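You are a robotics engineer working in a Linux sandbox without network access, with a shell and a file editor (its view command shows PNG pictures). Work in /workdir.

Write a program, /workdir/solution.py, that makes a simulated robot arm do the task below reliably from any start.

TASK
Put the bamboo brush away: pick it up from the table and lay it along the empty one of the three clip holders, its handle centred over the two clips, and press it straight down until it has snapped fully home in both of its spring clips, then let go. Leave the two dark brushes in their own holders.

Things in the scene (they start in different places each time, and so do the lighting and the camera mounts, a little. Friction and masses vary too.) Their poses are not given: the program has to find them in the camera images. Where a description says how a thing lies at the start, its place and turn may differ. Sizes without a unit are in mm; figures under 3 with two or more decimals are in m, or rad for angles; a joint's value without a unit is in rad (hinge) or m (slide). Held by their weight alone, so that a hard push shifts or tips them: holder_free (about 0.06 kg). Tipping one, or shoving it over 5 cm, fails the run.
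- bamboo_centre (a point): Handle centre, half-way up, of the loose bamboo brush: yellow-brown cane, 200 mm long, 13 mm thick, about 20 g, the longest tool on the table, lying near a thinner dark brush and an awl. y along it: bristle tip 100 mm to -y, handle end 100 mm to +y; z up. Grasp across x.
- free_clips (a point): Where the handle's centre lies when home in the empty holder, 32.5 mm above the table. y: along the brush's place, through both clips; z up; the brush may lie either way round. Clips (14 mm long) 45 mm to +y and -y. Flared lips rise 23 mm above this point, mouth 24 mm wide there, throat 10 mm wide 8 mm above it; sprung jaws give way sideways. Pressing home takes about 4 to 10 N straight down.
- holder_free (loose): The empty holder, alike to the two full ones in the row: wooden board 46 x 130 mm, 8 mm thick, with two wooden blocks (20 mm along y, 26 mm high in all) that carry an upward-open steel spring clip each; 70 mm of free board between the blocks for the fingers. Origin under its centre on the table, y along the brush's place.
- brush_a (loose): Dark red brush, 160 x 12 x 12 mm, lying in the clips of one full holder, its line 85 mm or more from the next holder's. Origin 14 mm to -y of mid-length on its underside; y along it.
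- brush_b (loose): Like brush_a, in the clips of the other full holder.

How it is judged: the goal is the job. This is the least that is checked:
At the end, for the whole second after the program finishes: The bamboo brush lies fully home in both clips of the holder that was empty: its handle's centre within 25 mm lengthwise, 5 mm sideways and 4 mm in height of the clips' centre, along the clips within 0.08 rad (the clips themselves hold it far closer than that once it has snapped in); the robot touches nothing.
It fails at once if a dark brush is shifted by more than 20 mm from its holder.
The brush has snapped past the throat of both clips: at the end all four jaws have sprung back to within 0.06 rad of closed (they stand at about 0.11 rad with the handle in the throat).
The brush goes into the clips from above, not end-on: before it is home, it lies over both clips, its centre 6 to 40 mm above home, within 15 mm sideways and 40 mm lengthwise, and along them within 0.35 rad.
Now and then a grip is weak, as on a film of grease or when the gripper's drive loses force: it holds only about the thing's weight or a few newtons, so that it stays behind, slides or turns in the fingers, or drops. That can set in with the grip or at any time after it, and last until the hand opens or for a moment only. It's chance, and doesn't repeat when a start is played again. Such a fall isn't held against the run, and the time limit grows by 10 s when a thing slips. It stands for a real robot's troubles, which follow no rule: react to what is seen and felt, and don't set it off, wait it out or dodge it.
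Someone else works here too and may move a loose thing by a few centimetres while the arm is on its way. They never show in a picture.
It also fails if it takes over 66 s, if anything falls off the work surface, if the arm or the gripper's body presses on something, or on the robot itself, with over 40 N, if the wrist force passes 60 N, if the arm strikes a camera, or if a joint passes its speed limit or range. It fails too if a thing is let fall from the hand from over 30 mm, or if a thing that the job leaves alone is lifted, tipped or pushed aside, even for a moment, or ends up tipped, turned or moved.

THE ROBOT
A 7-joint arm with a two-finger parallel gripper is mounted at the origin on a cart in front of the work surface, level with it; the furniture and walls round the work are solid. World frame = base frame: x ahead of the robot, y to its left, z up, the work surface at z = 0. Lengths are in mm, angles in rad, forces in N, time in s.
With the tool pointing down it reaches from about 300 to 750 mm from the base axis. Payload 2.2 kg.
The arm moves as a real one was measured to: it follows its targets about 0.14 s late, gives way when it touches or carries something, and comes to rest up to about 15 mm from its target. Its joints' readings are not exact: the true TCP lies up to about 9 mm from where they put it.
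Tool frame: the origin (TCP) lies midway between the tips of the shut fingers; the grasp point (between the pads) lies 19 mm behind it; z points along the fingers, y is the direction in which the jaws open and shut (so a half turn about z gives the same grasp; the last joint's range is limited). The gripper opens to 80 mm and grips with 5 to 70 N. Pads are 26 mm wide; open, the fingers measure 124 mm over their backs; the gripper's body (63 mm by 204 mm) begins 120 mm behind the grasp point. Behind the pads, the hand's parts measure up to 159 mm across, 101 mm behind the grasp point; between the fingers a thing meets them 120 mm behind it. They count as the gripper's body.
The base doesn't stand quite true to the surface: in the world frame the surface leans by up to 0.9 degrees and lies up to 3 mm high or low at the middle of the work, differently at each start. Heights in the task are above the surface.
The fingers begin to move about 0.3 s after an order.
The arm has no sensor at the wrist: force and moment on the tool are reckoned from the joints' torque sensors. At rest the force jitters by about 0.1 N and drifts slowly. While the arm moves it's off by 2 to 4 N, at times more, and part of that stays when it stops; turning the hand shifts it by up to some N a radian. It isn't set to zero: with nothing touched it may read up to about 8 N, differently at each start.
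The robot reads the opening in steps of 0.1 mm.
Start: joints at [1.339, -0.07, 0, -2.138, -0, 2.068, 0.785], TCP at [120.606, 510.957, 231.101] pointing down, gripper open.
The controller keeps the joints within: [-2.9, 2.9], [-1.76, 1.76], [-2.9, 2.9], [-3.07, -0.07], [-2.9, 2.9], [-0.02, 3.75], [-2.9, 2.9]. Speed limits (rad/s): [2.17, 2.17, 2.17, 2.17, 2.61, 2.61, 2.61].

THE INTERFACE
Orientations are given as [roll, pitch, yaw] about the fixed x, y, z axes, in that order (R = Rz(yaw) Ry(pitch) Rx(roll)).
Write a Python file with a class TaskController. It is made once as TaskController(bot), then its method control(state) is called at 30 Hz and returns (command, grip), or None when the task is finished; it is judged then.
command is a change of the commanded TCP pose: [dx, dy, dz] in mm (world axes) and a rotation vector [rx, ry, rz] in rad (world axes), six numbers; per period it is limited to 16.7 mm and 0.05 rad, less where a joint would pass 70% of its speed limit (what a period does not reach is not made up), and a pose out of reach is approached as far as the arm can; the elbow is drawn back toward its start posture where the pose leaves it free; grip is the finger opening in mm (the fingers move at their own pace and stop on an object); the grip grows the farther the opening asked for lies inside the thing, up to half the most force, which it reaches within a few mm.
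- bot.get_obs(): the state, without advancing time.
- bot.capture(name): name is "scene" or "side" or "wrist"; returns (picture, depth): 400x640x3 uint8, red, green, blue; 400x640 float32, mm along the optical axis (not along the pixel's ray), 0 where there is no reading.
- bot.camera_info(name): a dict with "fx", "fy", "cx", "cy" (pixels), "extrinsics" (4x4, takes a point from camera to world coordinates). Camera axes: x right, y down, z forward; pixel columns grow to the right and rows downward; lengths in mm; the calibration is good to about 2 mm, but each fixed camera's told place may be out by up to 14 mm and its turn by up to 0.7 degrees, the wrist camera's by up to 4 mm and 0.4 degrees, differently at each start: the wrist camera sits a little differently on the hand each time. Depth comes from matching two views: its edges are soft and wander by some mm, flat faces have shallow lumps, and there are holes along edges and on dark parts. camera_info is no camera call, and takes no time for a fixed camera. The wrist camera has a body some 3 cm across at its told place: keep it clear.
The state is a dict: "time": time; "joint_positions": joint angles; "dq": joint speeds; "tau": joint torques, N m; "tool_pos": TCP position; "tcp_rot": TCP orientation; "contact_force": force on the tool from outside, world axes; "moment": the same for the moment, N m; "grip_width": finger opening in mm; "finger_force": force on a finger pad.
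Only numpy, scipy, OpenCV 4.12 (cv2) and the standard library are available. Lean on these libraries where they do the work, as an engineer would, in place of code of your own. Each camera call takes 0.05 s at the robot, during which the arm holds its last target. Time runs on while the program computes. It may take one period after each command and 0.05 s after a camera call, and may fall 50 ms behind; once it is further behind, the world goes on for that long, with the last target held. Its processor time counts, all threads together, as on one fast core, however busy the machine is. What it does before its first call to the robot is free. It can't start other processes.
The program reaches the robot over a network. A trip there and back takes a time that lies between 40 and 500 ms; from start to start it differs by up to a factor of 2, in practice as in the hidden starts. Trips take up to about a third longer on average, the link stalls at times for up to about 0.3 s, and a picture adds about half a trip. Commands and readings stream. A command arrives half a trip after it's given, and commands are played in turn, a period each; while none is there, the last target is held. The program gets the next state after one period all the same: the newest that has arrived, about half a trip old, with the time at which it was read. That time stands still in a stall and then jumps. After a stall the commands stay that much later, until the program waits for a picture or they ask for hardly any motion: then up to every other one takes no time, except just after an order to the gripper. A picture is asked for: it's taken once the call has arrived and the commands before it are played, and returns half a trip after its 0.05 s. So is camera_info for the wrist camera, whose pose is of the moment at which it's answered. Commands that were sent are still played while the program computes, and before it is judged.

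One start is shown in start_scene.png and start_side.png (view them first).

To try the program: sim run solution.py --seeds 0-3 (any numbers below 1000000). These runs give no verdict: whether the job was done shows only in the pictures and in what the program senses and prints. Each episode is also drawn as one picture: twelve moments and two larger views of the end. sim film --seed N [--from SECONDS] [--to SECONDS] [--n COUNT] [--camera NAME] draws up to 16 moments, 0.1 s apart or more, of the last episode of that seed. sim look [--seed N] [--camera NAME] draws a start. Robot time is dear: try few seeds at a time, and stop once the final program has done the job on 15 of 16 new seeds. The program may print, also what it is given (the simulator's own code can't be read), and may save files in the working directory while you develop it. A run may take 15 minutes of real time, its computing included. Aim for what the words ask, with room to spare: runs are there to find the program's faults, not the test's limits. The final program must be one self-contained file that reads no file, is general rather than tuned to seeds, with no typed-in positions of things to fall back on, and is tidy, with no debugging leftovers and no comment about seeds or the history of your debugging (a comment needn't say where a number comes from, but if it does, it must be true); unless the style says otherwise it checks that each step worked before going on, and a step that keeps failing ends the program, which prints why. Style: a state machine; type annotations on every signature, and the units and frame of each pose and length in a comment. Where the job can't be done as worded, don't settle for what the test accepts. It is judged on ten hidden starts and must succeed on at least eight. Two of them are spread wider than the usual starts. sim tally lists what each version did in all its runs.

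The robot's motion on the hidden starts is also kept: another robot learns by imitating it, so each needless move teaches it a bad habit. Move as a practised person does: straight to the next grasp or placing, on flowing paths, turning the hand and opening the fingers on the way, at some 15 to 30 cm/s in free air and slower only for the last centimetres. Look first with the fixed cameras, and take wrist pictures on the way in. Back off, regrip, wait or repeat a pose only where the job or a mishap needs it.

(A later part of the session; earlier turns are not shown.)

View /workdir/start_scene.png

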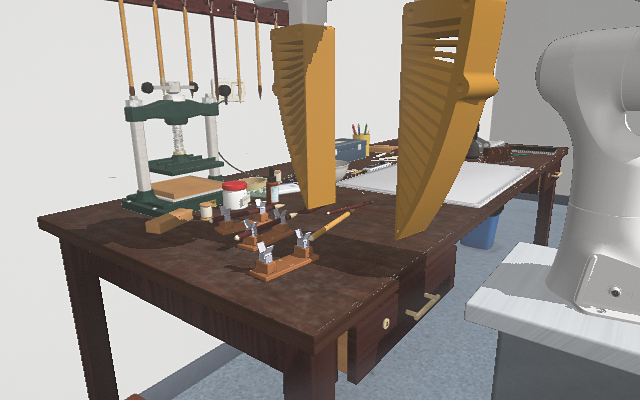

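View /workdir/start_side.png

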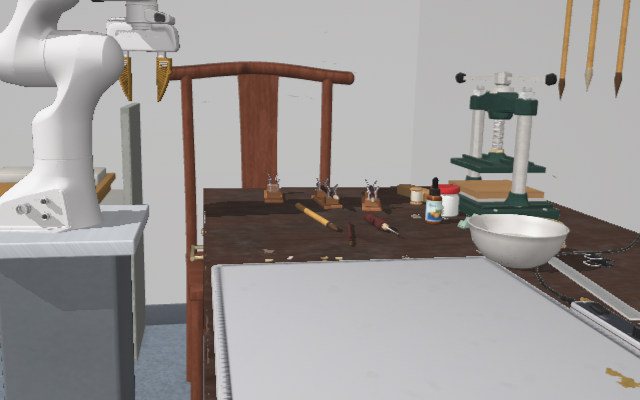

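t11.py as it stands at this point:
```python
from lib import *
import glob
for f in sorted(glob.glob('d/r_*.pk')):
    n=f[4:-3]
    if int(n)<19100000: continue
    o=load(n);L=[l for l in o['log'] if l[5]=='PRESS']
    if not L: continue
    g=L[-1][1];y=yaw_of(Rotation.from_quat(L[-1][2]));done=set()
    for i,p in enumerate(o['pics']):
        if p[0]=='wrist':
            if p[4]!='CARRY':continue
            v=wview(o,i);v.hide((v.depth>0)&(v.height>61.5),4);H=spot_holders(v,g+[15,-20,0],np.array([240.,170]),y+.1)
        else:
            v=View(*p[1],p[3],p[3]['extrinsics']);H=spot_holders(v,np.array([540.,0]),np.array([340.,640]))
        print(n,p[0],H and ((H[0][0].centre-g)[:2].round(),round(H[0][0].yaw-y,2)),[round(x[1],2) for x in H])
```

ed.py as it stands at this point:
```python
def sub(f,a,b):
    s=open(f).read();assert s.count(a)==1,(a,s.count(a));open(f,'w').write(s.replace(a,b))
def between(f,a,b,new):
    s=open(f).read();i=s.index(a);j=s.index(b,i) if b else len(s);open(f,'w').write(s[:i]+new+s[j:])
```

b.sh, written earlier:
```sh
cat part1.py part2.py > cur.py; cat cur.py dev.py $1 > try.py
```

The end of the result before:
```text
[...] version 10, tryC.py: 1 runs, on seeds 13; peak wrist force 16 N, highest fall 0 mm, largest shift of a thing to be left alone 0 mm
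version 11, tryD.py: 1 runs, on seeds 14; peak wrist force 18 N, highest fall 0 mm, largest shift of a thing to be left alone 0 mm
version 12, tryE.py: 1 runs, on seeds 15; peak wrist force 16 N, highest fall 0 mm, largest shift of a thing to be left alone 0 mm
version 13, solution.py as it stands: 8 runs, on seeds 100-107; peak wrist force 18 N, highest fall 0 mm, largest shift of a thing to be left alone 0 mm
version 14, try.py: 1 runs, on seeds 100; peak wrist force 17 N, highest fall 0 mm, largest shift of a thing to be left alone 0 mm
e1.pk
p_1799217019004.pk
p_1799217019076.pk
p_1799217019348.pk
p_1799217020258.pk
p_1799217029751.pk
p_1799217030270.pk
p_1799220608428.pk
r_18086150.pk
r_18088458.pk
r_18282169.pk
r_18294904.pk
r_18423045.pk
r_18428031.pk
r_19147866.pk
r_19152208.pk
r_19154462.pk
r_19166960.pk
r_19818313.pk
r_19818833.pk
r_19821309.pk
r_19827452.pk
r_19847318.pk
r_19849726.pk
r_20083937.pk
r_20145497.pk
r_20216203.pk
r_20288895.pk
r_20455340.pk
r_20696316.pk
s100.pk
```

```bash
cd /workdir && sed -n 303,560p cur.py
```

```bash
cd /workdir && sed -n 560,790p cur.py
```

```bash
cd /workdir && python3 t11.py
```

```text
    line, score = top.best(top.match(top.layer(cane, BRUSH_RADIUS), bar, 128), BRUSH_RADIUS)
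    return line if score > 0.25 else None


def spot_holders(view: View, around: Array, half_size: Array, yaw: float | None = None) -> list[tuple[Line, float]]:
    """The holders within half_size (mm) of a world place, the likeliest to be the empty one first.

    Gives each one's rough home line (world, mm) and how full it looks, from 0 to 1.
    yaw: which way the empty one is expected to lie, if that is known.
    """
    def board(along: Array, across: Array) -> Array:
        margin = np.maximum(along - BOARD_HALF_LENGTH, across - BOARD_HALF_WIDTH)
        return mean_over(margin < 0) - 0.7 * mean_over((margin > 1) & (margin < 13))

    height = np.where(view.depth > 0, view.height, 0.0)
    wood = ramp(view.yellow, 0.08, 0.24) * ((height > -30) & (height < 40))
    steel = ramp(-view.warmth, 0.12, 0.3) * ((height > -30) & (height < 90))
    top = TopView(view, around[:2] - half_size, around[:2] + half_size, 4.0, 24)
    boards = top.match(top.layer(wood, BOARD_HEIGHT / 2, unseen=0.5), board, 88)
    blocks = top.at_both_ends(top.layer(wood, 2 * BOARD_HEIGHT, unseen=0.5), CLIP_OFFSET, 28)
    clips = top.at_both_ends(top.layer(steel, HOME_HEIGHT + 8, unseen=0.3), CLIP_OFFSET, 20)
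    scores = (boards + 0.3 * blocks + 0.4 * np.minimum(clips, 0.6)) * (clips > 0.04)
    if yaw is not None:
        scores -= 0.2 * np.sin(top.yaws - yaw)[:, None, None] ** 2
    found = []
    for _ in range(3):
        line, score = top.best(scores, HOME_HEIGHT)
        if score < 0.6:
            break
        found.append((line, fullness(view, line), score))
        along, away = line.split(view.above_table(top.places, HOME_HEIGHT))
        scores[:, (np.abs(along) < 110) & (away < 50)] = 0
    return [(line, full) for line, full, score in sorted(found, key=lambda entry: 1.5 * entry[1] - entry[2])]


def fullness(view: View, home: Line) -> float:
    """The share of a home line's visible length along which a dark red brush shows."""
    stations = np.arange(-72.0, 73.0, 4.0)  # mm, along the holder
    stations = stations[np.abs(np.abs(stations) - CLIP_OFFSET) > 10]
    along, across = np.meshgrid(stations, np.arange(-16.0, 17.0, 2.0), indexing="ij")
    pixels = view.project(home.centre + along[..., None] * home.axis + across[..., None] * np.cross(UP, home.axis))
    seen = view.sees(pixels)
    red = ((sample(view.red - view.yellow, pixels) > 0.22) & seen).sum(axis=1) >= 2
    telling = red | (seen & (np.abs(across) <= 4)).any(axis=1)
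    return float(red.sum() / telling.sum()) if telling.sum() >= 5 else 0.2  # cannot tell


def fit_holder(view: View, rough: Line) -> Line | None:
    """The home line (world, mm), refined by fitting the outline of the holder's board."""
    outline = []  # holder frame (along, across), mm: a point and the outward normal there
    for side in (-1, 1):
        outline += [(s, side * BOARD_HALF_WIDTH, 0, side) for s in np.linspace(-62, 62, 42)]
        outline += [(side * BOARD_HALF_LENGTH, s, side, 0) for s in np.linspace(-20, 20, 12)]
    outline = np.array(outline)

    def laid_out(place: Array) -> tuple[Array, Array]:
        """World points and normals of the outline for a place (world x, y in mm; yaw)."""
        axes = np.array([heading(place[2]), heading(place[2] + np.pi / 2)])
        points, outward = outline[:, :2] @ axes + [place[0], place[1], 0], outline[:, 2:] @ axes
        # A side that faces the camera shows its lower edge, any other its rounded upper edge.
        faces_camera = ((view.pose[:3, 3] - points) * outward).sum(-1) > 0
        return view.above_table(points, np.where(faces_camera, 0.0, BOARD_HEIGHT - 2)), outward

    place = start = np.array([rough.centre[0], rough.centre[1], rough.yaw])
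    for search in (16, 4):
        points, outward = laid_out(place)
        pixels, normals = image_normals(view, points, np.cross(UP, outward), outward)
        edges, clear = locate_edges(view, pixels, normals, search)
        # Blocks and clips that stand out over the board's edge are not its outline.
        clear &= sample(view.height, (edges - normals)[None])[0] < BOARD_HEIGHT + 3
        if clear.sum() < 15:
            return None

        def misfit(trial: Array) -> Array:
            gaps = ((view.project(laid_out(trial)[0]) - edges) * normals).sum(-1)
            return np.concatenate([gaps[clear], (trial - start) / [30, 30, 0.5]])

        fit = least_squares(misfit, place, loss="soft_l1", f_scale=0.5, x_scale=[1, 1, 0.02], max_nfev=12)
        place = fit.x
    agreeing = outline[clear][np.abs(fit.fun[:-3]) < 1.7]
    long_sides = agreeing[agreeing[:, 3] != 0]
    pinned = len(long_sides) >= 12 and np.ptp(long_sides[:, 0]) >= 40 and len(agreeing) >= len(long_sides) + 3
    if not pinned or len(agreeing) < 0.7 * clear.sum() or np.linalg.norm((place - start)[:2]) > 20:
        return None
    ends = view.above_table(place[:2] + np.outer([-1, 1], heading(place[2])[:2]), HOME_HEIGHT)
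    return Line(ends.mean(axis=0), unit(ends[1] - ends[0]))


def find_brush(view: View, region: Array) -> Line | None:
    """The bamboo brush (world, mm) in a wrist picture, at any height: a long, narrow, yellow ridge.

    region: the pixels to consider.
    """
    usable = (view.depth > 0) & ~view.hidden
    # A closing fills in whatever is narrow and nearer than its surroundings.
    behind = cv2.morphologyEx(view.depth, cv2.MORPH_CLOSE, np.ones((45, 45), np.uint8))
    ridge = region & (behind - view.depth > 3)
    wooden = usable & (view.yellow > 0.2) & (view.height > 5)
    cane = ridge & wooden & (view.height > BOARD_HEIGHT + 1)
    points = view.cloud[cane][::3].astype(float)             # world, mm
    others = view.cloud[wooden][::3].astype(float)           # world, mm
    others = others[::1 + len(others) // 4000]
    if len(points) < 40:
        return None

    def covered_length(line: Line) -> float:
        """Length (mm) along the line over which cane lies close to it and no wood lies beside it."""
        def counts(cloud: Array, nearest: float, farthest: float) -> Array:
            along, away = line.split(cloud)
            bins = np.clip(along / 5 + 50, 0, 100).astype(int)
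            return np.bincount(bins[(away >= nearest) & (away < farthest)], minlength=101)

        on, beside = counts(points, 0, 5), counts(others, 10, 18)
        return 5.0 * np.count_nonzero((on >= 3) & (on > 4 * beside))

    pairs = points[np.random.default_rng(0).integers(len(points), size=(160, 2))]
    guesses = [Line(a, unit(b - a)) for a, b in pairs if 25 < np.linalg.norm(b - a) < 170][:60]
    if not guesses:
        return None
    line = max(guesses, key=covered_length)
    for _ in range(3):
        near = points[line.split(points)[1] < 7]
        fit = cv2.fitLine(near.astype(np.float32), cv2.DIST_HUBER, 0, 0.01, 0.01).ravel().astype(float)
        line = Line(fit[3:], fit[:3])
    if covered_length(line) < 45:
        return None

    # The dark ferrule parts the short tuft of bristles from the cane.
    along, away = line.split(view.cloud[cane].astype(float))
    along = np.sort(along[(away < 7) & (np.abs(along) < 1.7 * CANE_HALF_LENGTH)])
    stretches = [part for part in np.split(along, np.flatnonzero(np.diff(along) > 5) + 1) if np.ptp(part) > 38]
    if not stretches:
        return None
    ends = np.array([stretches[0][0], stretches[-1][-1]])
    middle = ends.mean()
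    if np.ptp(ends) < 1.85 * CANE_HALF_LENGTH:
        # Part of it is out of sight: measure from the end that lies in the open, if one does.
        in_sight = np.pad(~view.hidden[1:-1, 1:-1], 1).astype(np.uint8)
        pixels = view.project(line.centre + np.outer(ends, line.axis))
        margins = sample(cv2.distanceTransform(in_sight, cv2.DIST_L2, 3), pixels[None])[0]
        if margins.max() > 10:
            end = margins.argmax()
            middle = ends[end] + (1 - 2 * end) * (CANE_HALF_LENGTH - 3)  # the cap is not yellow
    # The points lie on the side that faces the camera.
    toward_camera = unit(np.cross(line.axis, np.cross(view.pose[:3, 3] - line.centre, line.axis)))
    return Line(line.centre + middle * line.axis - 0.82 * BRUSH_RADIUS * toward_camera, line.axis)


def plan_grasp(view: View, brush: Line) -> tuple[float, float]:
    """Where to grasp the brush (mm along it from its centre) and how wide to open (mm), to miss its neighbours."""
    points = view.cloud[(view.depth > 0) & ~view.hidden & (view.height > 4)].astype(float) - brush.centre
    sideways = unit(np.cross(UP, brush.axis))
    along, across = points @ brush.axis, np.abs(points @ sideways)
    over_tips = points @ np.cross(brush.axis, sideways) + GRASP_DEPTH
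    # The widest half opening at which a wedge-shaped finger still passes each point.
    room = across - np.interp(over_tips, [0, 30, 60], [2, 18, 30])
    in_the_way = (over_tips > 0) & (across > BRUSH_RADIUS + 4)

    def room_at(shift: float) -> float:
        beside = np.sort(room[in_the_way & (np.abs(along - shift) < PAD_HALF_WIDTH + 4)])
        return float(beside[8]) if len(beside) > 8 else np.inf

    shift = min((0.0, -9.0, 9.0, -18.0, 18.0, -35.0, 35.0, -55.0, 55.0),
                key=lambda s: abs(s) + 10 * max(0.0, 16 - room_at(s)))
    return shift, float(np.clip(room_at(shift) + BRUSH_RADIUS, 20.0, GRASP_OPENING))


# ----------------------------------------------------------------------------- motion

Motion = Generator[None, None, Any]  # yields once for each control period


# The arm's links (modified Denavit-Hartenberg a and d in m, twist in quarter turns), and the way from
# the last joint to the fingertips in m. Stiffness and friction were fitted to its logged motion.
LINKS = [(0, 0.333, 0), (0, 0, -1), (0, 0.316, 1), (0.0825, 0, 1), (-0.0825, 0.384, -1), (0, 0, 1), (0.088, 0, 1)]
TOOL_LENGTH = 0.3123
JOINT_STIFFNESS = np.array([47.0, 30.0, 55.0, 29.0, 40.0, 31.0, 10.0])  # N m / rad
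TOOL_STIFFNESS = np.repeat([310.0, 15.0], 3)                            # N / m, N m / rad
JOINT_FRICTION = np.array([0.57, 1.12, 0.42, 1.07, 1.16, 0.55, 0.4])    # N m
TO_MM = np.repeat([1000.0, 1.0], 3)                                     # a twist in m, rad to mm, rad


def jacobian(joints: Array) -> Array:
    """6x7: the tool's twist (world, m and rad) per rad of each joint."""
    frame, origin, axes, origins = np.eye(3), np.zeros(3), [], []
    for (a, d, twist), angle in zip(LINKS, joints):
        origin = origin + a * frame[:, 0]
        frame = frame @ cv2.Rodrigues(np.array([twist * np.pi / 2, 0, 0]))[0] @ cv2.Rodrigues(angle * UP)[0]
        origin = origin + d * frame[:, 2]
        axes.append(frame[:, 2])
        origins.append(origin)
    tips = origin + TOOL_LENGTH * frame[:, 2]
    return np.vstack([np.cross(axes, tips - np.array(origins)).T, np.transpose(axes)])


class Arm:
    """Steers the tool to a goal pose (world, mm).

    The arm is a spring with sticky joints, so the commanded pose leads the goal by what the joints'
    friction takes up, and is trimmed by whatever offset the readings show to be left.
    """

    LAG = 0.18  # s, of the arm behind its targets, settling included

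    def __init__(self, state: dict[str, Any]) -> None:
        self.trips: list[float] = []      # s, network round trips measured so far
        self.clock = self.time = state["time"]
        self.read(state)
        self.goal, self.goal_rotation = self.position, self.rotation  # world, mm
        self.aim, self.aim_rotation = self.position, self.rotation    # the goal, trimmed
        self.sent, self.sent_rotation = self.position, self.rotation  # the commanded pose
        self.grip = FULL_OPENING          # mm, opening asked for
        self.push = 0.0                   # N, straight down, on top of the goal
        self.offset = np.zeros(4)         # reached minus aimed: world x, y, z in mm, and yaw
        self.trimming = True              # off while in contact
        self.sliding = np.zeros(7)        # -1 to 1: the way each joint was last asked to move
        self.history: deque[Array] = deque(maxlen=90)  # time, then the aim's x, y, z and yaw

    @property
    def delay(self) -> float:
        """Time (s) from a command to the reading that shows its effect."""
        return float(np.median(self.trips or [0.25])) + self.LAG

    @property
    def pose(self) -> Array:
        """Tool to world, mm."""
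        return pose_matrix(self.position, self.rotation)

    @property
    def yaw(self) -> float:
        """Of the goal, world."""
        return yaw_of(self.goal_rotation)

    def read(self, state: dict[str, Any]) -> None:
        self.time = state["time"]
        self.joints = np.array(state["joint_positions"], float)       # rad
        self.position = np.array(state["tool_pos"], float)            # world, mm
        self.rotation = Rotation.from_euler("xyz", state["tcp_rot"])  # tool to world
        self.lift_force = float(state["contact_force"][2])            # N, world z, not zeroed
        self.opening = float(state["grip_width"])                     # mm
        self.pad_force = float(state["finger_force"])                 # N

    def update(self, state: dict[str, Any]) -> None:
        """Take in a state, and compare it with the aim that it answers."""
        fresh = state["time"] > self.time
        self.read(state)
        self.clock = max(self.clock + (0.0 if fresh else PERIOD), self.time)
        if not (fresh and self.trimming and self.history):
            return
        times, *aims = np.array(self.history).T
        before, then, after = np.array([np.interp(self.time - self.delay + np.array([-0.2, 0.0, 0.1]), times, aim)
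                                        for aim in aims]).T
        surprise = np.append(self.position, yaw_of(self.rotation)) - then - self.offset
        # While the arm moves, an error in the delay looks like an offset, mostly along the way.
        velocity, spin = np.split((after - before) / 0.3, [3])
        surprise[:3] -= velocity * (surprise[:3] @ velocity) / (velocity @ velocity + 20.0 ** 2)
        surprise[3:] /= 1 + (spin / 0.05) ** 2
        self.offset += 0.07 * surprise / (1 + (velocity @ velocity / 80.0 ** 2) ** 2)
```

```text
        self.offset += 0.07 * surprise / (1 + (velocity @ velocity / 80.0 ** 2) ** 2)
        limit = np.array([12.0, 12.0, 12.0, 0.04])
        self.offset = np.clip(self.offset, -limit, limit)

    def command(self) -> tuple[Array, float]:
        """The next change of the commanded pose (world, mm and rad), and the opening (mm)."""
        aim = self.goal - self.offset[:3]
        aim_rotation = Rotation.from_rotvec(-self.offset[3] * UP) * self.goal_rotation
        advance = np.append(aim - self.aim, (aim_rotation * self.aim_rotation.inv()).as_rotvec())
        if self.history and self.clock - self.history[-1][0] > 2 * PERIOD:  # the aim was held meanwhile
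            self.history.append(np.append(self.clock - PERIOD, self.history[-1][1:]))
        self.history.append(np.array([self.clock, *aim, yaw_of(aim_rotation)]))
        self.aim, self.aim_rotation = aim, aim_rotation

        jac = jacobian(self.joints)
        self.sliding = np.clip(self.sliding + np.linalg.pinv(jac) @ (advance / TO_MM) / 1e-3, -1.0, 1.0)
        # Making up for all of the friction would set the arm hunting.
        torque = 0.5 * JOINT_FRICTION * self.sliding - self.push * jac[2]
        stiffness = np.diag(JOINT_STIFFNESS) + jac.T @ np.diag(TOOL_STIFFNESS) @ jac
        lead = TO_MM * (jac @ np.linalg.solve(stiffness, torque))

        step = aim + lead[:3] - self.sent
        turn = (Rotation.from_rotvec(lead[3:]) * aim_rotation * self.sent_rotation.inv()).as_rotvec()
        step *= min(1.0, 12.0 / max(np.linalg.norm(step), 1e-9))
        turn *= min(1.0, 0.04 / max(np.linalg.norm(turn), 1e-9))
        self.sent, self.sent_rotation = self.sent + step, Rotation.from_rotvec(turn) * self.sent_rotation
        return np.append(step, turn), self.grip

    def glide(self, corners: list[Array], rotation: Rotation | None = None, speed: float = 270.0,
              last_speed: float = 30.0, turn_from: float = 0.0, turn_until: float = 0.0,
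              stop: Callable[[], bool] | None = None) -> Motion:
        """Flow through corners (world, mm), rounding them and easing from speed to last_speed (mm/s).

        The hand turns on the way, except in the first turn_from and the last turn_until mm.
        Returns False if `stop` ended the move early.
        """
        path = rounded_path([self.goal, *corners])
        travel = np.concatenate([[0.0], np.cumsum(np.linalg.norm(np.diff(path, axis=0), axis=1))])
        first_rotation = self.goal_rotation
        turn = np.zeros(3) if rotation is None else (rotation * first_rotation.inv()).as_rotvec()
        length = max(travel[-1], 1e-3)
        begin = min(turn_from, 0.5 * length)
        end = max(length - turn_until, begin + 0.3 * length)
        speed = min(speed, 0.7 * (end - begin) / max(np.linalg.norm(turn), 1e-6))  # at most about 1 rad/s
        done = pace = 0.0
        while done < length:
            if stop is not None and stop():
                return False
            left = length - done
            pace = min(pace + 600.0 * PERIOD, speed, last_speed + 3.0 * left)
            done = min(done + pace * PERIOD, length)
            self.goal = np.array([np.interp(done, travel, column) for column in path.T])
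            share = float(ramp(done, begin, end))
            self.goal_rotation = Rotation.from_rotvec(turn * share * share * (3 - 2 * share)) * first_rotation
            yield
        return True

    def bear_down(self, limit: float, until: Callable[[], bool]) -> Motion:
        """Push harder, up to `limit` N, until told. Returns whether `until` came true."""
        while self.push < limit and not until():
            self.push += 15.0 * PERIOD
            yield
        return (yield from self.hold(self.delay + 0.2, until))

    def hold(self, limit: float, until: Callable[[], bool] | None = None) -> Motion:
        """Keep the goal for at most `limit` s. Returns whether `until` came true."""
        for _ in range(round(limit / PERIOD)):
            if until is not None and until():
                return True
            yield
        return until is not None and until()


def rounded_path(corners: list[Array], radius: float = 45.0) -> Array:
    """Points (mm) along a polyline whose corners are cut by parabolas up to `radius` mm from them."""
    t = np.linspace(0, 1, 12)[:, None]
    path = [corners[0][None]]
    for before, corner, after in zip(corners, corners[1:], corners[2:]):
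        entry, leave = (corner + (other - corner) * min(0.5, radius / max(np.linalg.norm(other - corner), 1e-6))
                        for other in (before, after))
        path.append((1 - t) ** 2 * entry + 2 * t * (1 - t) * corner + t ** 2 * leave)
    return np.vstack([*path, corners[-1][None]])


def yaw_of(rotation: Rotation) -> float:
    """Yaw of tool x in the world, unwrapped round the middle of the last joint's range."""
    x = rotation.apply([1.0, 0.0, 0.0])
    return float(np.arctan2(-x[0], x[1]) + np.pi / 2)


def facing(line: Line, yaw: float) -> Line:
    """The line, pointed whichever way round is nearer this yaw and easy on the last joint."""
    near = yaw + (line.yaw - yaw + np.pi / 2) % np.pi - np.pi / 2
    near += np.pi * (int(near < -0.5) - int(near > 3.1))
    return Line(line.centre, line.axis * np.sign(line.axis @ heading(near)))


def pitched_along(axis: Array) -> Rotation:
    """Tool orientation (tool to world) with tool x along this axis (world) and the jaws level."""
    return Rotation.from_euler("xyz", [np.pi, -np.arcsin(axis[2]), np.arctan2(axis[1], axis[0])])


# ---------------------------------------------------------------------- state machine

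class Phase(Enum):
    SURVEY = auto()    # find the brush with a fixed camera
    APPROACH = auto()  # go over it and measure it with the wrist camera
    GRASP = auto()
    CARRY = auto()     # lift it and bring it near the empty holder
    ALIGN = auto()     # line it up just over the clips
    PRESS = auto()
    RELEASE = auto()   # let go, rise, and see whether it is home
    SEARCH = auto()    # after a mishap: find the brush again
    SET_DOWN = auto()  # after a mishap: lay a badly held brush back on the table
    DONE = auto()


Step = Generator[None, None, Phase]  # runs one phase and returns the next

LOOK_HEIGHT = 85.0              # mm, of the fingertips for a wrist picture of the brush
CARRY_HEIGHT = 110.0            # mm, of the fingertips; the brush clears the clips and the bottles
HOVER_RISE = 40.0               # mm, of the brush over its home for the last look; it clears the lips
TOUCH_RISE = 17.0               # mm, of the brush over its home just before it meets the lips
SEATED_FORCE = 11.0             # N, more than the snap takes
PRESS_FORCE = 14.0              # N
JAMMED_FORCE = 26.0             # N
MAX_VISITS = 6                  # to any one phase


class TaskController:
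    """The state machine: each phase is a generator that moves the arm and names the next phase."""

    def __init__(self, bot: Any) -> None:
        self.bot = bot
        self.arm = Arm(bot.get_obs())
        self.phases: dict[Phase, Callable[[], Step]] = {
            Phase.SURVEY: self.survey, Phase.APPROACH: self.approach, Phase.GRASP: self.grasp,
            Phase.CARRY: self.carry, Phase.ALIGN: self.align, Phase.PRESS: self.press,
            Phase.RELEASE: self.release, Phase.SEARCH: self.search, Phase.SET_DOWN: self.set_down}
        self.phase = Phase.SURVEY
        self.trouble = "none"               # what last went wrong
        self.wrist_info: dict[str, Any] = {}
        self.mount = np.eye(4)              # wrist camera to tool, mm
        self.mount_calibrated = False
        self.view: View | None = None       # the latest wrist picture
        self.brush: Line | None = None      # world, mm: where the brush was last known to be
        self.pickup: Line | None = None     # world, mm: where it first lay
        self.held: Line | None = None       # tool frame, mm: the brush in the fingers
        self.holders: deque[Line] = deque()  # world, mm: as a fixed camera sees them
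        self.look_height = CARRY_HEIGHT     # mm, of the fingertips for the first picture of the holder
        self.home: Line | None = None       # world, mm: its place in the empty holder
        self.home_measured = False          # by the wrist camera
        self.machine = self.run()

    def control(self, state: dict[str, Any]) -> tuple[Array, float] | None:
        self.arm.update(state)
        try:
            next(self.machine)
        except StopIteration:
            return None
        except TaskFailure as failure:
            print(f"Giving up: {failure}.")
            return None
        return self.arm.command()

    def run(self) -> Motion:
        visits: Counter[Phase] = Counter()
        while self.phase is not Phase.DONE:
            visits[self.phase] += 1
            if visits[self.phase] > MAX_VISITS:
                raise TaskFailure(f"{self.phase.name} keeps failing; last trouble: {self.trouble}")
            self.phase = yield from self.phases[self.phase]()

    def setback(self, trouble: str, remedy: Phase) -> Phase:
        self.trouble = trouble
        print(f"{self.arm.time:.1f} s: {trouble}; going to {remedy.name}.")
        return remedy

    # Looking.

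    def capture(self, name: str) -> tuple[Array, Array]:
        """Take a picture and refresh the arm's readings. It lasts one and a half trips and 0.05 s."""
        asked = self.bot.get_obs()["time"]
        picture, depth = self.bot.capture(name)
        self.arm.read(self.bot.get_obs())
        self.arm.trips.append(float(np.clip((self.arm.time - asked - 0.05) / 1.5, 0.04, 0.6)))
        return picture, depth

    def fixed_view(self, name: str) -> View:
        info = self.bot.camera_info(name)
        return View(*self.capture(name), info, info["extrinsics"])

    def wrist_view(self) -> Generator[None, None, View]:
        """Take a wrist picture as the arm comes to rest, with the fingers marked as hidden."""
        arm = self.arm
        arm.trimming = False
        yield from arm.hold(arm.LAG + 0.05)
        picture, depth = self.capture("wrist")
        arm.trimming = True
        view = View(picture, depth, self.wrist_info, arm.pose @ self.mount)
        if not self.mount_calibrated and arm.opening > FULL_OPENING - 2:
            mount = calibrate_mount(view, self.mount, arm.opening)
            if mount is not None:
                self.mount, self.mount_calibrated = mount, True
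                view.place(arm.pose @ mount)
        x, y, z = cv2.split(cv2.transform(view.cloud, np.linalg.inv(arm.pose)[:3]))  # tool frame, mm
        finger = (np.abs(x) < PAD_HALF_WIDTH + 6) & (z < 2) & (np.abs(y) > arm.opening / 2 - 4)
        view.hide(finger & (depth > 0), 5)
        self.view = view
        return view

    def lying_brush(self, view: View) -> Line | None:
        """The brush (world, mm) lying on the table or on other things. Also sees if the holder has shifted."""
        if self.home_measured:
            self.home = facing(fit_holder(view, self.home) or self.home, self.arm.yaw)
        reachable = within_reach(view.cloud[..., 0], view.cloud[..., 1])
        brush = find_brush(view, reachable & (view.height < 90))
        if brush is None or abs(brush.axis[2]) > 0.6:
            return None
        if view.height_of(brush.centre) < BRUSH_RADIUS + 2.5:
            ends = view.above_table(brush.centre + np.outer([-1, 1], brush.axis), BRUSH_RADIUS)
            brush = Line(ends.mean(axis=0), unit(ends[1] - ends[0]))
        return facing(brush, self.arm.yaw)

    def list_holders(self, camera: str) -> None:
        """Note the holders that a fixed camera sees anywhere in reach, and head for the emptiest."""
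        holders = spot_holders(self.fixed_view(camera), np.array([540.0, 0.0]), np.array([340.0, 640.0]))
        self.holders = deque(line for line, _ in holders)
        self.home = self.holders[0] if self.holders else None

    def inspect(self) -> Generator[None, None, Phase | None]:
```

```text
19147866 side (array([-10.,   7.]), 0.02) [0.0, 0.48, 0.85]
19147866 scene (array([-14.,  -5.]), 0.02) [0.0, 0.89, 1.0]
19147866 wrist (array([-1.,  2.]), 0.02) [0.0, 0.14, 0.78]
19152208 side (array([4., 9.]), -0.03) [0.0, 0.52, 0.81]
19152208 scene (array([-8., 13.]), -0.03) [0.0, 0.19, 0.96]
19152208 wrist (array([-1., -2.]), -0.03) [0.0, 0.88]
19154462 side (array([ -6., -23.]), -0.0) [0.0, 0.56, 0.89]
19154462 scene (array([-14.,   9.]), -0.0) [0.0, 1.0, 1.0]
19154462 wrist (array([-1., -2.]), -0.0) [0.2, 0.2, 1.0]
19154462 wrist (array([-1., -6.]), -0.0) [0.0, 0.2, 1.0]
19166960 side (array([-16., -16.]), -0.13) [0.0, 0.33, 0.59]
19166960 scene (array([-12.,   8.]), -0.0) [0.0, 0.78, 0.93]
19166960 wrist (array([-1.,  2.]), -0.0) [0.2, 0.89]
19818313 side (array([ 2., 11.]), 0.05) [0.0, 0.44, 0.59]
19818313 scene (array([ 6., 15.]), 0.05) [0.0, 0.89, 0.96]
19818313 wrist (array([-1., -2.]), 0.05) [0.0, 0.81]
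19818833 side (array([-15., -12.]), -0.06) [0.0, 0.7, 0.78]
19818833 scene (array([ 1., 12.]), 0.07) [0.0, 0.93, 0.96]
19818833 wrist (array([-1., -2.]), 0.07) [0.0, 0.93]
19821309 side (array([-263.,  179.]), -0.04) [0.37, 0.26]
19821309 scene (array([-19.,   7.]), -0.04) [0.0, 0.96, 1.0]
19821309 wrist (array([-1., -2.]), 0.09) [0.0, 0.2]
19827452 side (array([ -0., -30.]), 0.05) [0.0, 0.48, 0.48]
19827452 scene (array([ 4., -2.]), 0.05) [0.0, 0.04, 0.93]
19827452 scene (array([ 4., -2.]), 0.05) [0.0, 0.89, 0.96]
19827452 wrist (array([-1., -2.]), 0.05) [0.0, 1.0]
19847318 side (array([-8.,  9.]), -0.02) [0.0, 0.0]
19847318 scene (array([-8.,  9.]), 0.11) [0.0, 0.7, 0.7]
19847318 scene (array([-8.,  9.]), 0.11) [0.0, 0.67, 0.7]
19847318 wrist (array([-1., -2.]), -0.02) [0.0, 0.96, 0.93]
19849726 side (array([-19.,   8.]), 0.05) [0.0, 0.3, 0.3]
19849726 scene (array([-19.,  12.]), 0.05) [0.0, 0.96, 1.0]
19849726 scene (array([-19.,  12.]), 0.05) [0.0, 1.0, 1.0]
19849726 wrist (array([-1.,  2.]), 0.05) [0.0, 0.93, 1.0]
20083937 side (array([-10.,   4.]), 0.01) [0.0, 0.0, 0.0]
20083937 scene (array([-10.,   4.]), 0.01) [0.0, 0.96, 1.0]
20083937 wrist (array([-1.,  2.]), 0.01) [0.0, 0.2, 1.0]
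20083937 wrist (array([-1.,  2.]), 0.01) [0.0, 0.2, 0.95]
20145497 side (array([-41., -65.]), -0.28) [0.19, 0.48, 0.67]
20145497 scene (array([-9., 11.]), 0.11) [0.0, 0.3, 1.0]
20145497 wrist (array([-1.,  2.]), 0.11) [0.0, 0.96]
20216203 side (array([-9., -7.]), 0.08) [0.0, 0.48, 0.52]
20216203 scene (array([-21.,  13.]), -0.19) [0.07, 0.96, 0.93]
20216203 wrist (array([-1.,  2.]), 0.08) [0.0, 0.93, 0.88]
20216203 wrist (array([-1.,  2.]), 0.08) [0.0, 0.93, 0.88]
20288895 side (array([-17.,  -2.]), 0.03) [0.0, 0.33, 0.7]
20288895 scene (array([-9., 18.]), 0.03) [0.0, 0.26, 0.7]
20288895 wrist (array([-1.,  2.]), 0.03) [0.0, 1.0, 1.0]
20288895 wrist (array([-1.,  2.]), 0.03) [0.0, 0.96, 1.0]
20455340 side (array([-7.,  5.]), 0.01) [0.0, 0.59, 0.78]
20455340 scene (array([-23.,  -3.]), 0.01) [0.0, 0.89, 0.93]
20455340 wrist (array([-1., -6.]), 0.01) [0.0, 0.93]
20696316 side (array([-16., -11.]), 0.01) [0.0, 0.22, 0.93]
20696316 scene (array([0., 5.]), -0.12) [0.44, 0.96, 0.85]
20696316 wrist (array([-1.,  2.]), 0.01) [0.0]
```

```bash
cd /workdir && python3 - <<'E'
from ed import *
sub('part1.py','(away < 50)] = 0','(away < 64)] = 0')
sub('part1.py','pixels) > 0.22) & seen','pixels) > 0.18) & seen')
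E
sh b.sh; python3 t11.py | grep -v side
```

```text
19147866 scene (array([-14.,  -5.]), 0.02) [0.0, 0.89, 1.0]
19147866 wrist (array([-1.,  2.]), 0.02) [0.0, 0.14, 0.78]
19152208 scene (array([-8., 13.]), -0.03) [0.0, 1.0, 0.96]
19152208 wrist (array([-1., -2.]), -0.03) [0.0, 0.88]
19154462 scene (array([-14.,   9.]), -0.0) [0.04, 1.0, 1.0]
19154462 wrist (array([-1., -2.]), -0.0) [0.2, 0.2, 1.0]
19154462 wrist (array([-1., -6.]), -0.0) [0.0, 0.2, 1.0]
19166960 scene (array([-12.,   8.]), -0.0) [0.0, 0.81, 0.96]
19166960 wrist (array([-1.,  2.]), -0.0) [0.2, 0.89]
19818313 scene (array([ 6., 15.]), 0.05) [0.0, 0.96, 0.96]
19818313 wrist (array([-1., -2.]), 0.05) [0.0, 0.81]
19818833 scene (array([ 1., 12.]), 0.07) [0.0, 0.96, 1.0]
19818833 wrist (array([-1., -2.]), 0.07) [0.0, 0.96]
19821309 scene (array([-19.,   7.]), -0.04) [0.0, 0.96, 1.0]
19821309 wrist (array([-1., -2.]), 0.09) [0.0, 0.2]
19827452 scene (array([ 4., -2.]), 0.05) [0.0, 0.26, 0.93]
19827452 scene (array([ 4., -2.]), 0.05) [0.0, 0.96, 0.96]
19827452 wrist (array([-1., -2.]), 0.05) [0.0, 1.0]
19847318 scene (array([-8.,  9.]), 0.11) [0.0, 0.85, 0.85]
19847318 scene (array([-8.,  9.]), 0.11) [0.0, 0.78, 0.81]
19847318 wrist (array([-1., -2.]), -0.02) [0.0, 0.96, 0.93]
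19849726 scene (array([-19.,  12.]), 0.05) [0.0, 1.0, 1.0]
19849726 scene (array([-19.,  12.]), 0.05) [0.0, 1.0, 1.0]
19849726 wrist (array([-1.,  2.]), 0.05) [0.0, 0.93, 1.0]
20083937 scene (array([-10.,   4.]), 0.01) [0.0, 0.96, 1.0]
20083937 wrist (array([-1.,  2.]), 0.01) [0.0, 0.2, 1.0]
20083937 wrist (array([-1.,  2.]), 0.01) [0.0, 0.2, 0.95]
20145497 scene (array([-9., 11.]), 0.11) [0.0, 1.0, 1.0]
20145497 wrist (array([-1.,  2.]), 0.11) [0.0, 0.96]
20216203 scene (array([-21.,  13.]), -0.19) [0.07, 0.96, 0.93]
20216203 wrist (array([-1.,  2.]), 0.08) [0.0, 0.93, 0.88]
20216203 wrist (array([-1.,  2.]), 0.08) [0.0, 0.93, 0.88]
20288895 scene (array([-9., 18.]), 0.03) [0.0, 0.78, 0.81]
20288895 wrist (array([-1.,  2.]), 0.03) [0.0, 1.0, 1.0]
20288895 wrist (array([-1.,  2.]), 0.03) [0.0, 0.96, 1.0]
20455340 scene (array([-23.,  -3.]), 0.01) [0.0, 0.93, 0.96]
20455340 wrist (array([-1., -6.]), 0.01) [0.0, 0.93]
20696316 scene (array([0., 5.]), -0.12) [0.48, 0.85, 1.0]
20696316 wrist (array([-1.,  2.]), 0.01) [0.0]
```

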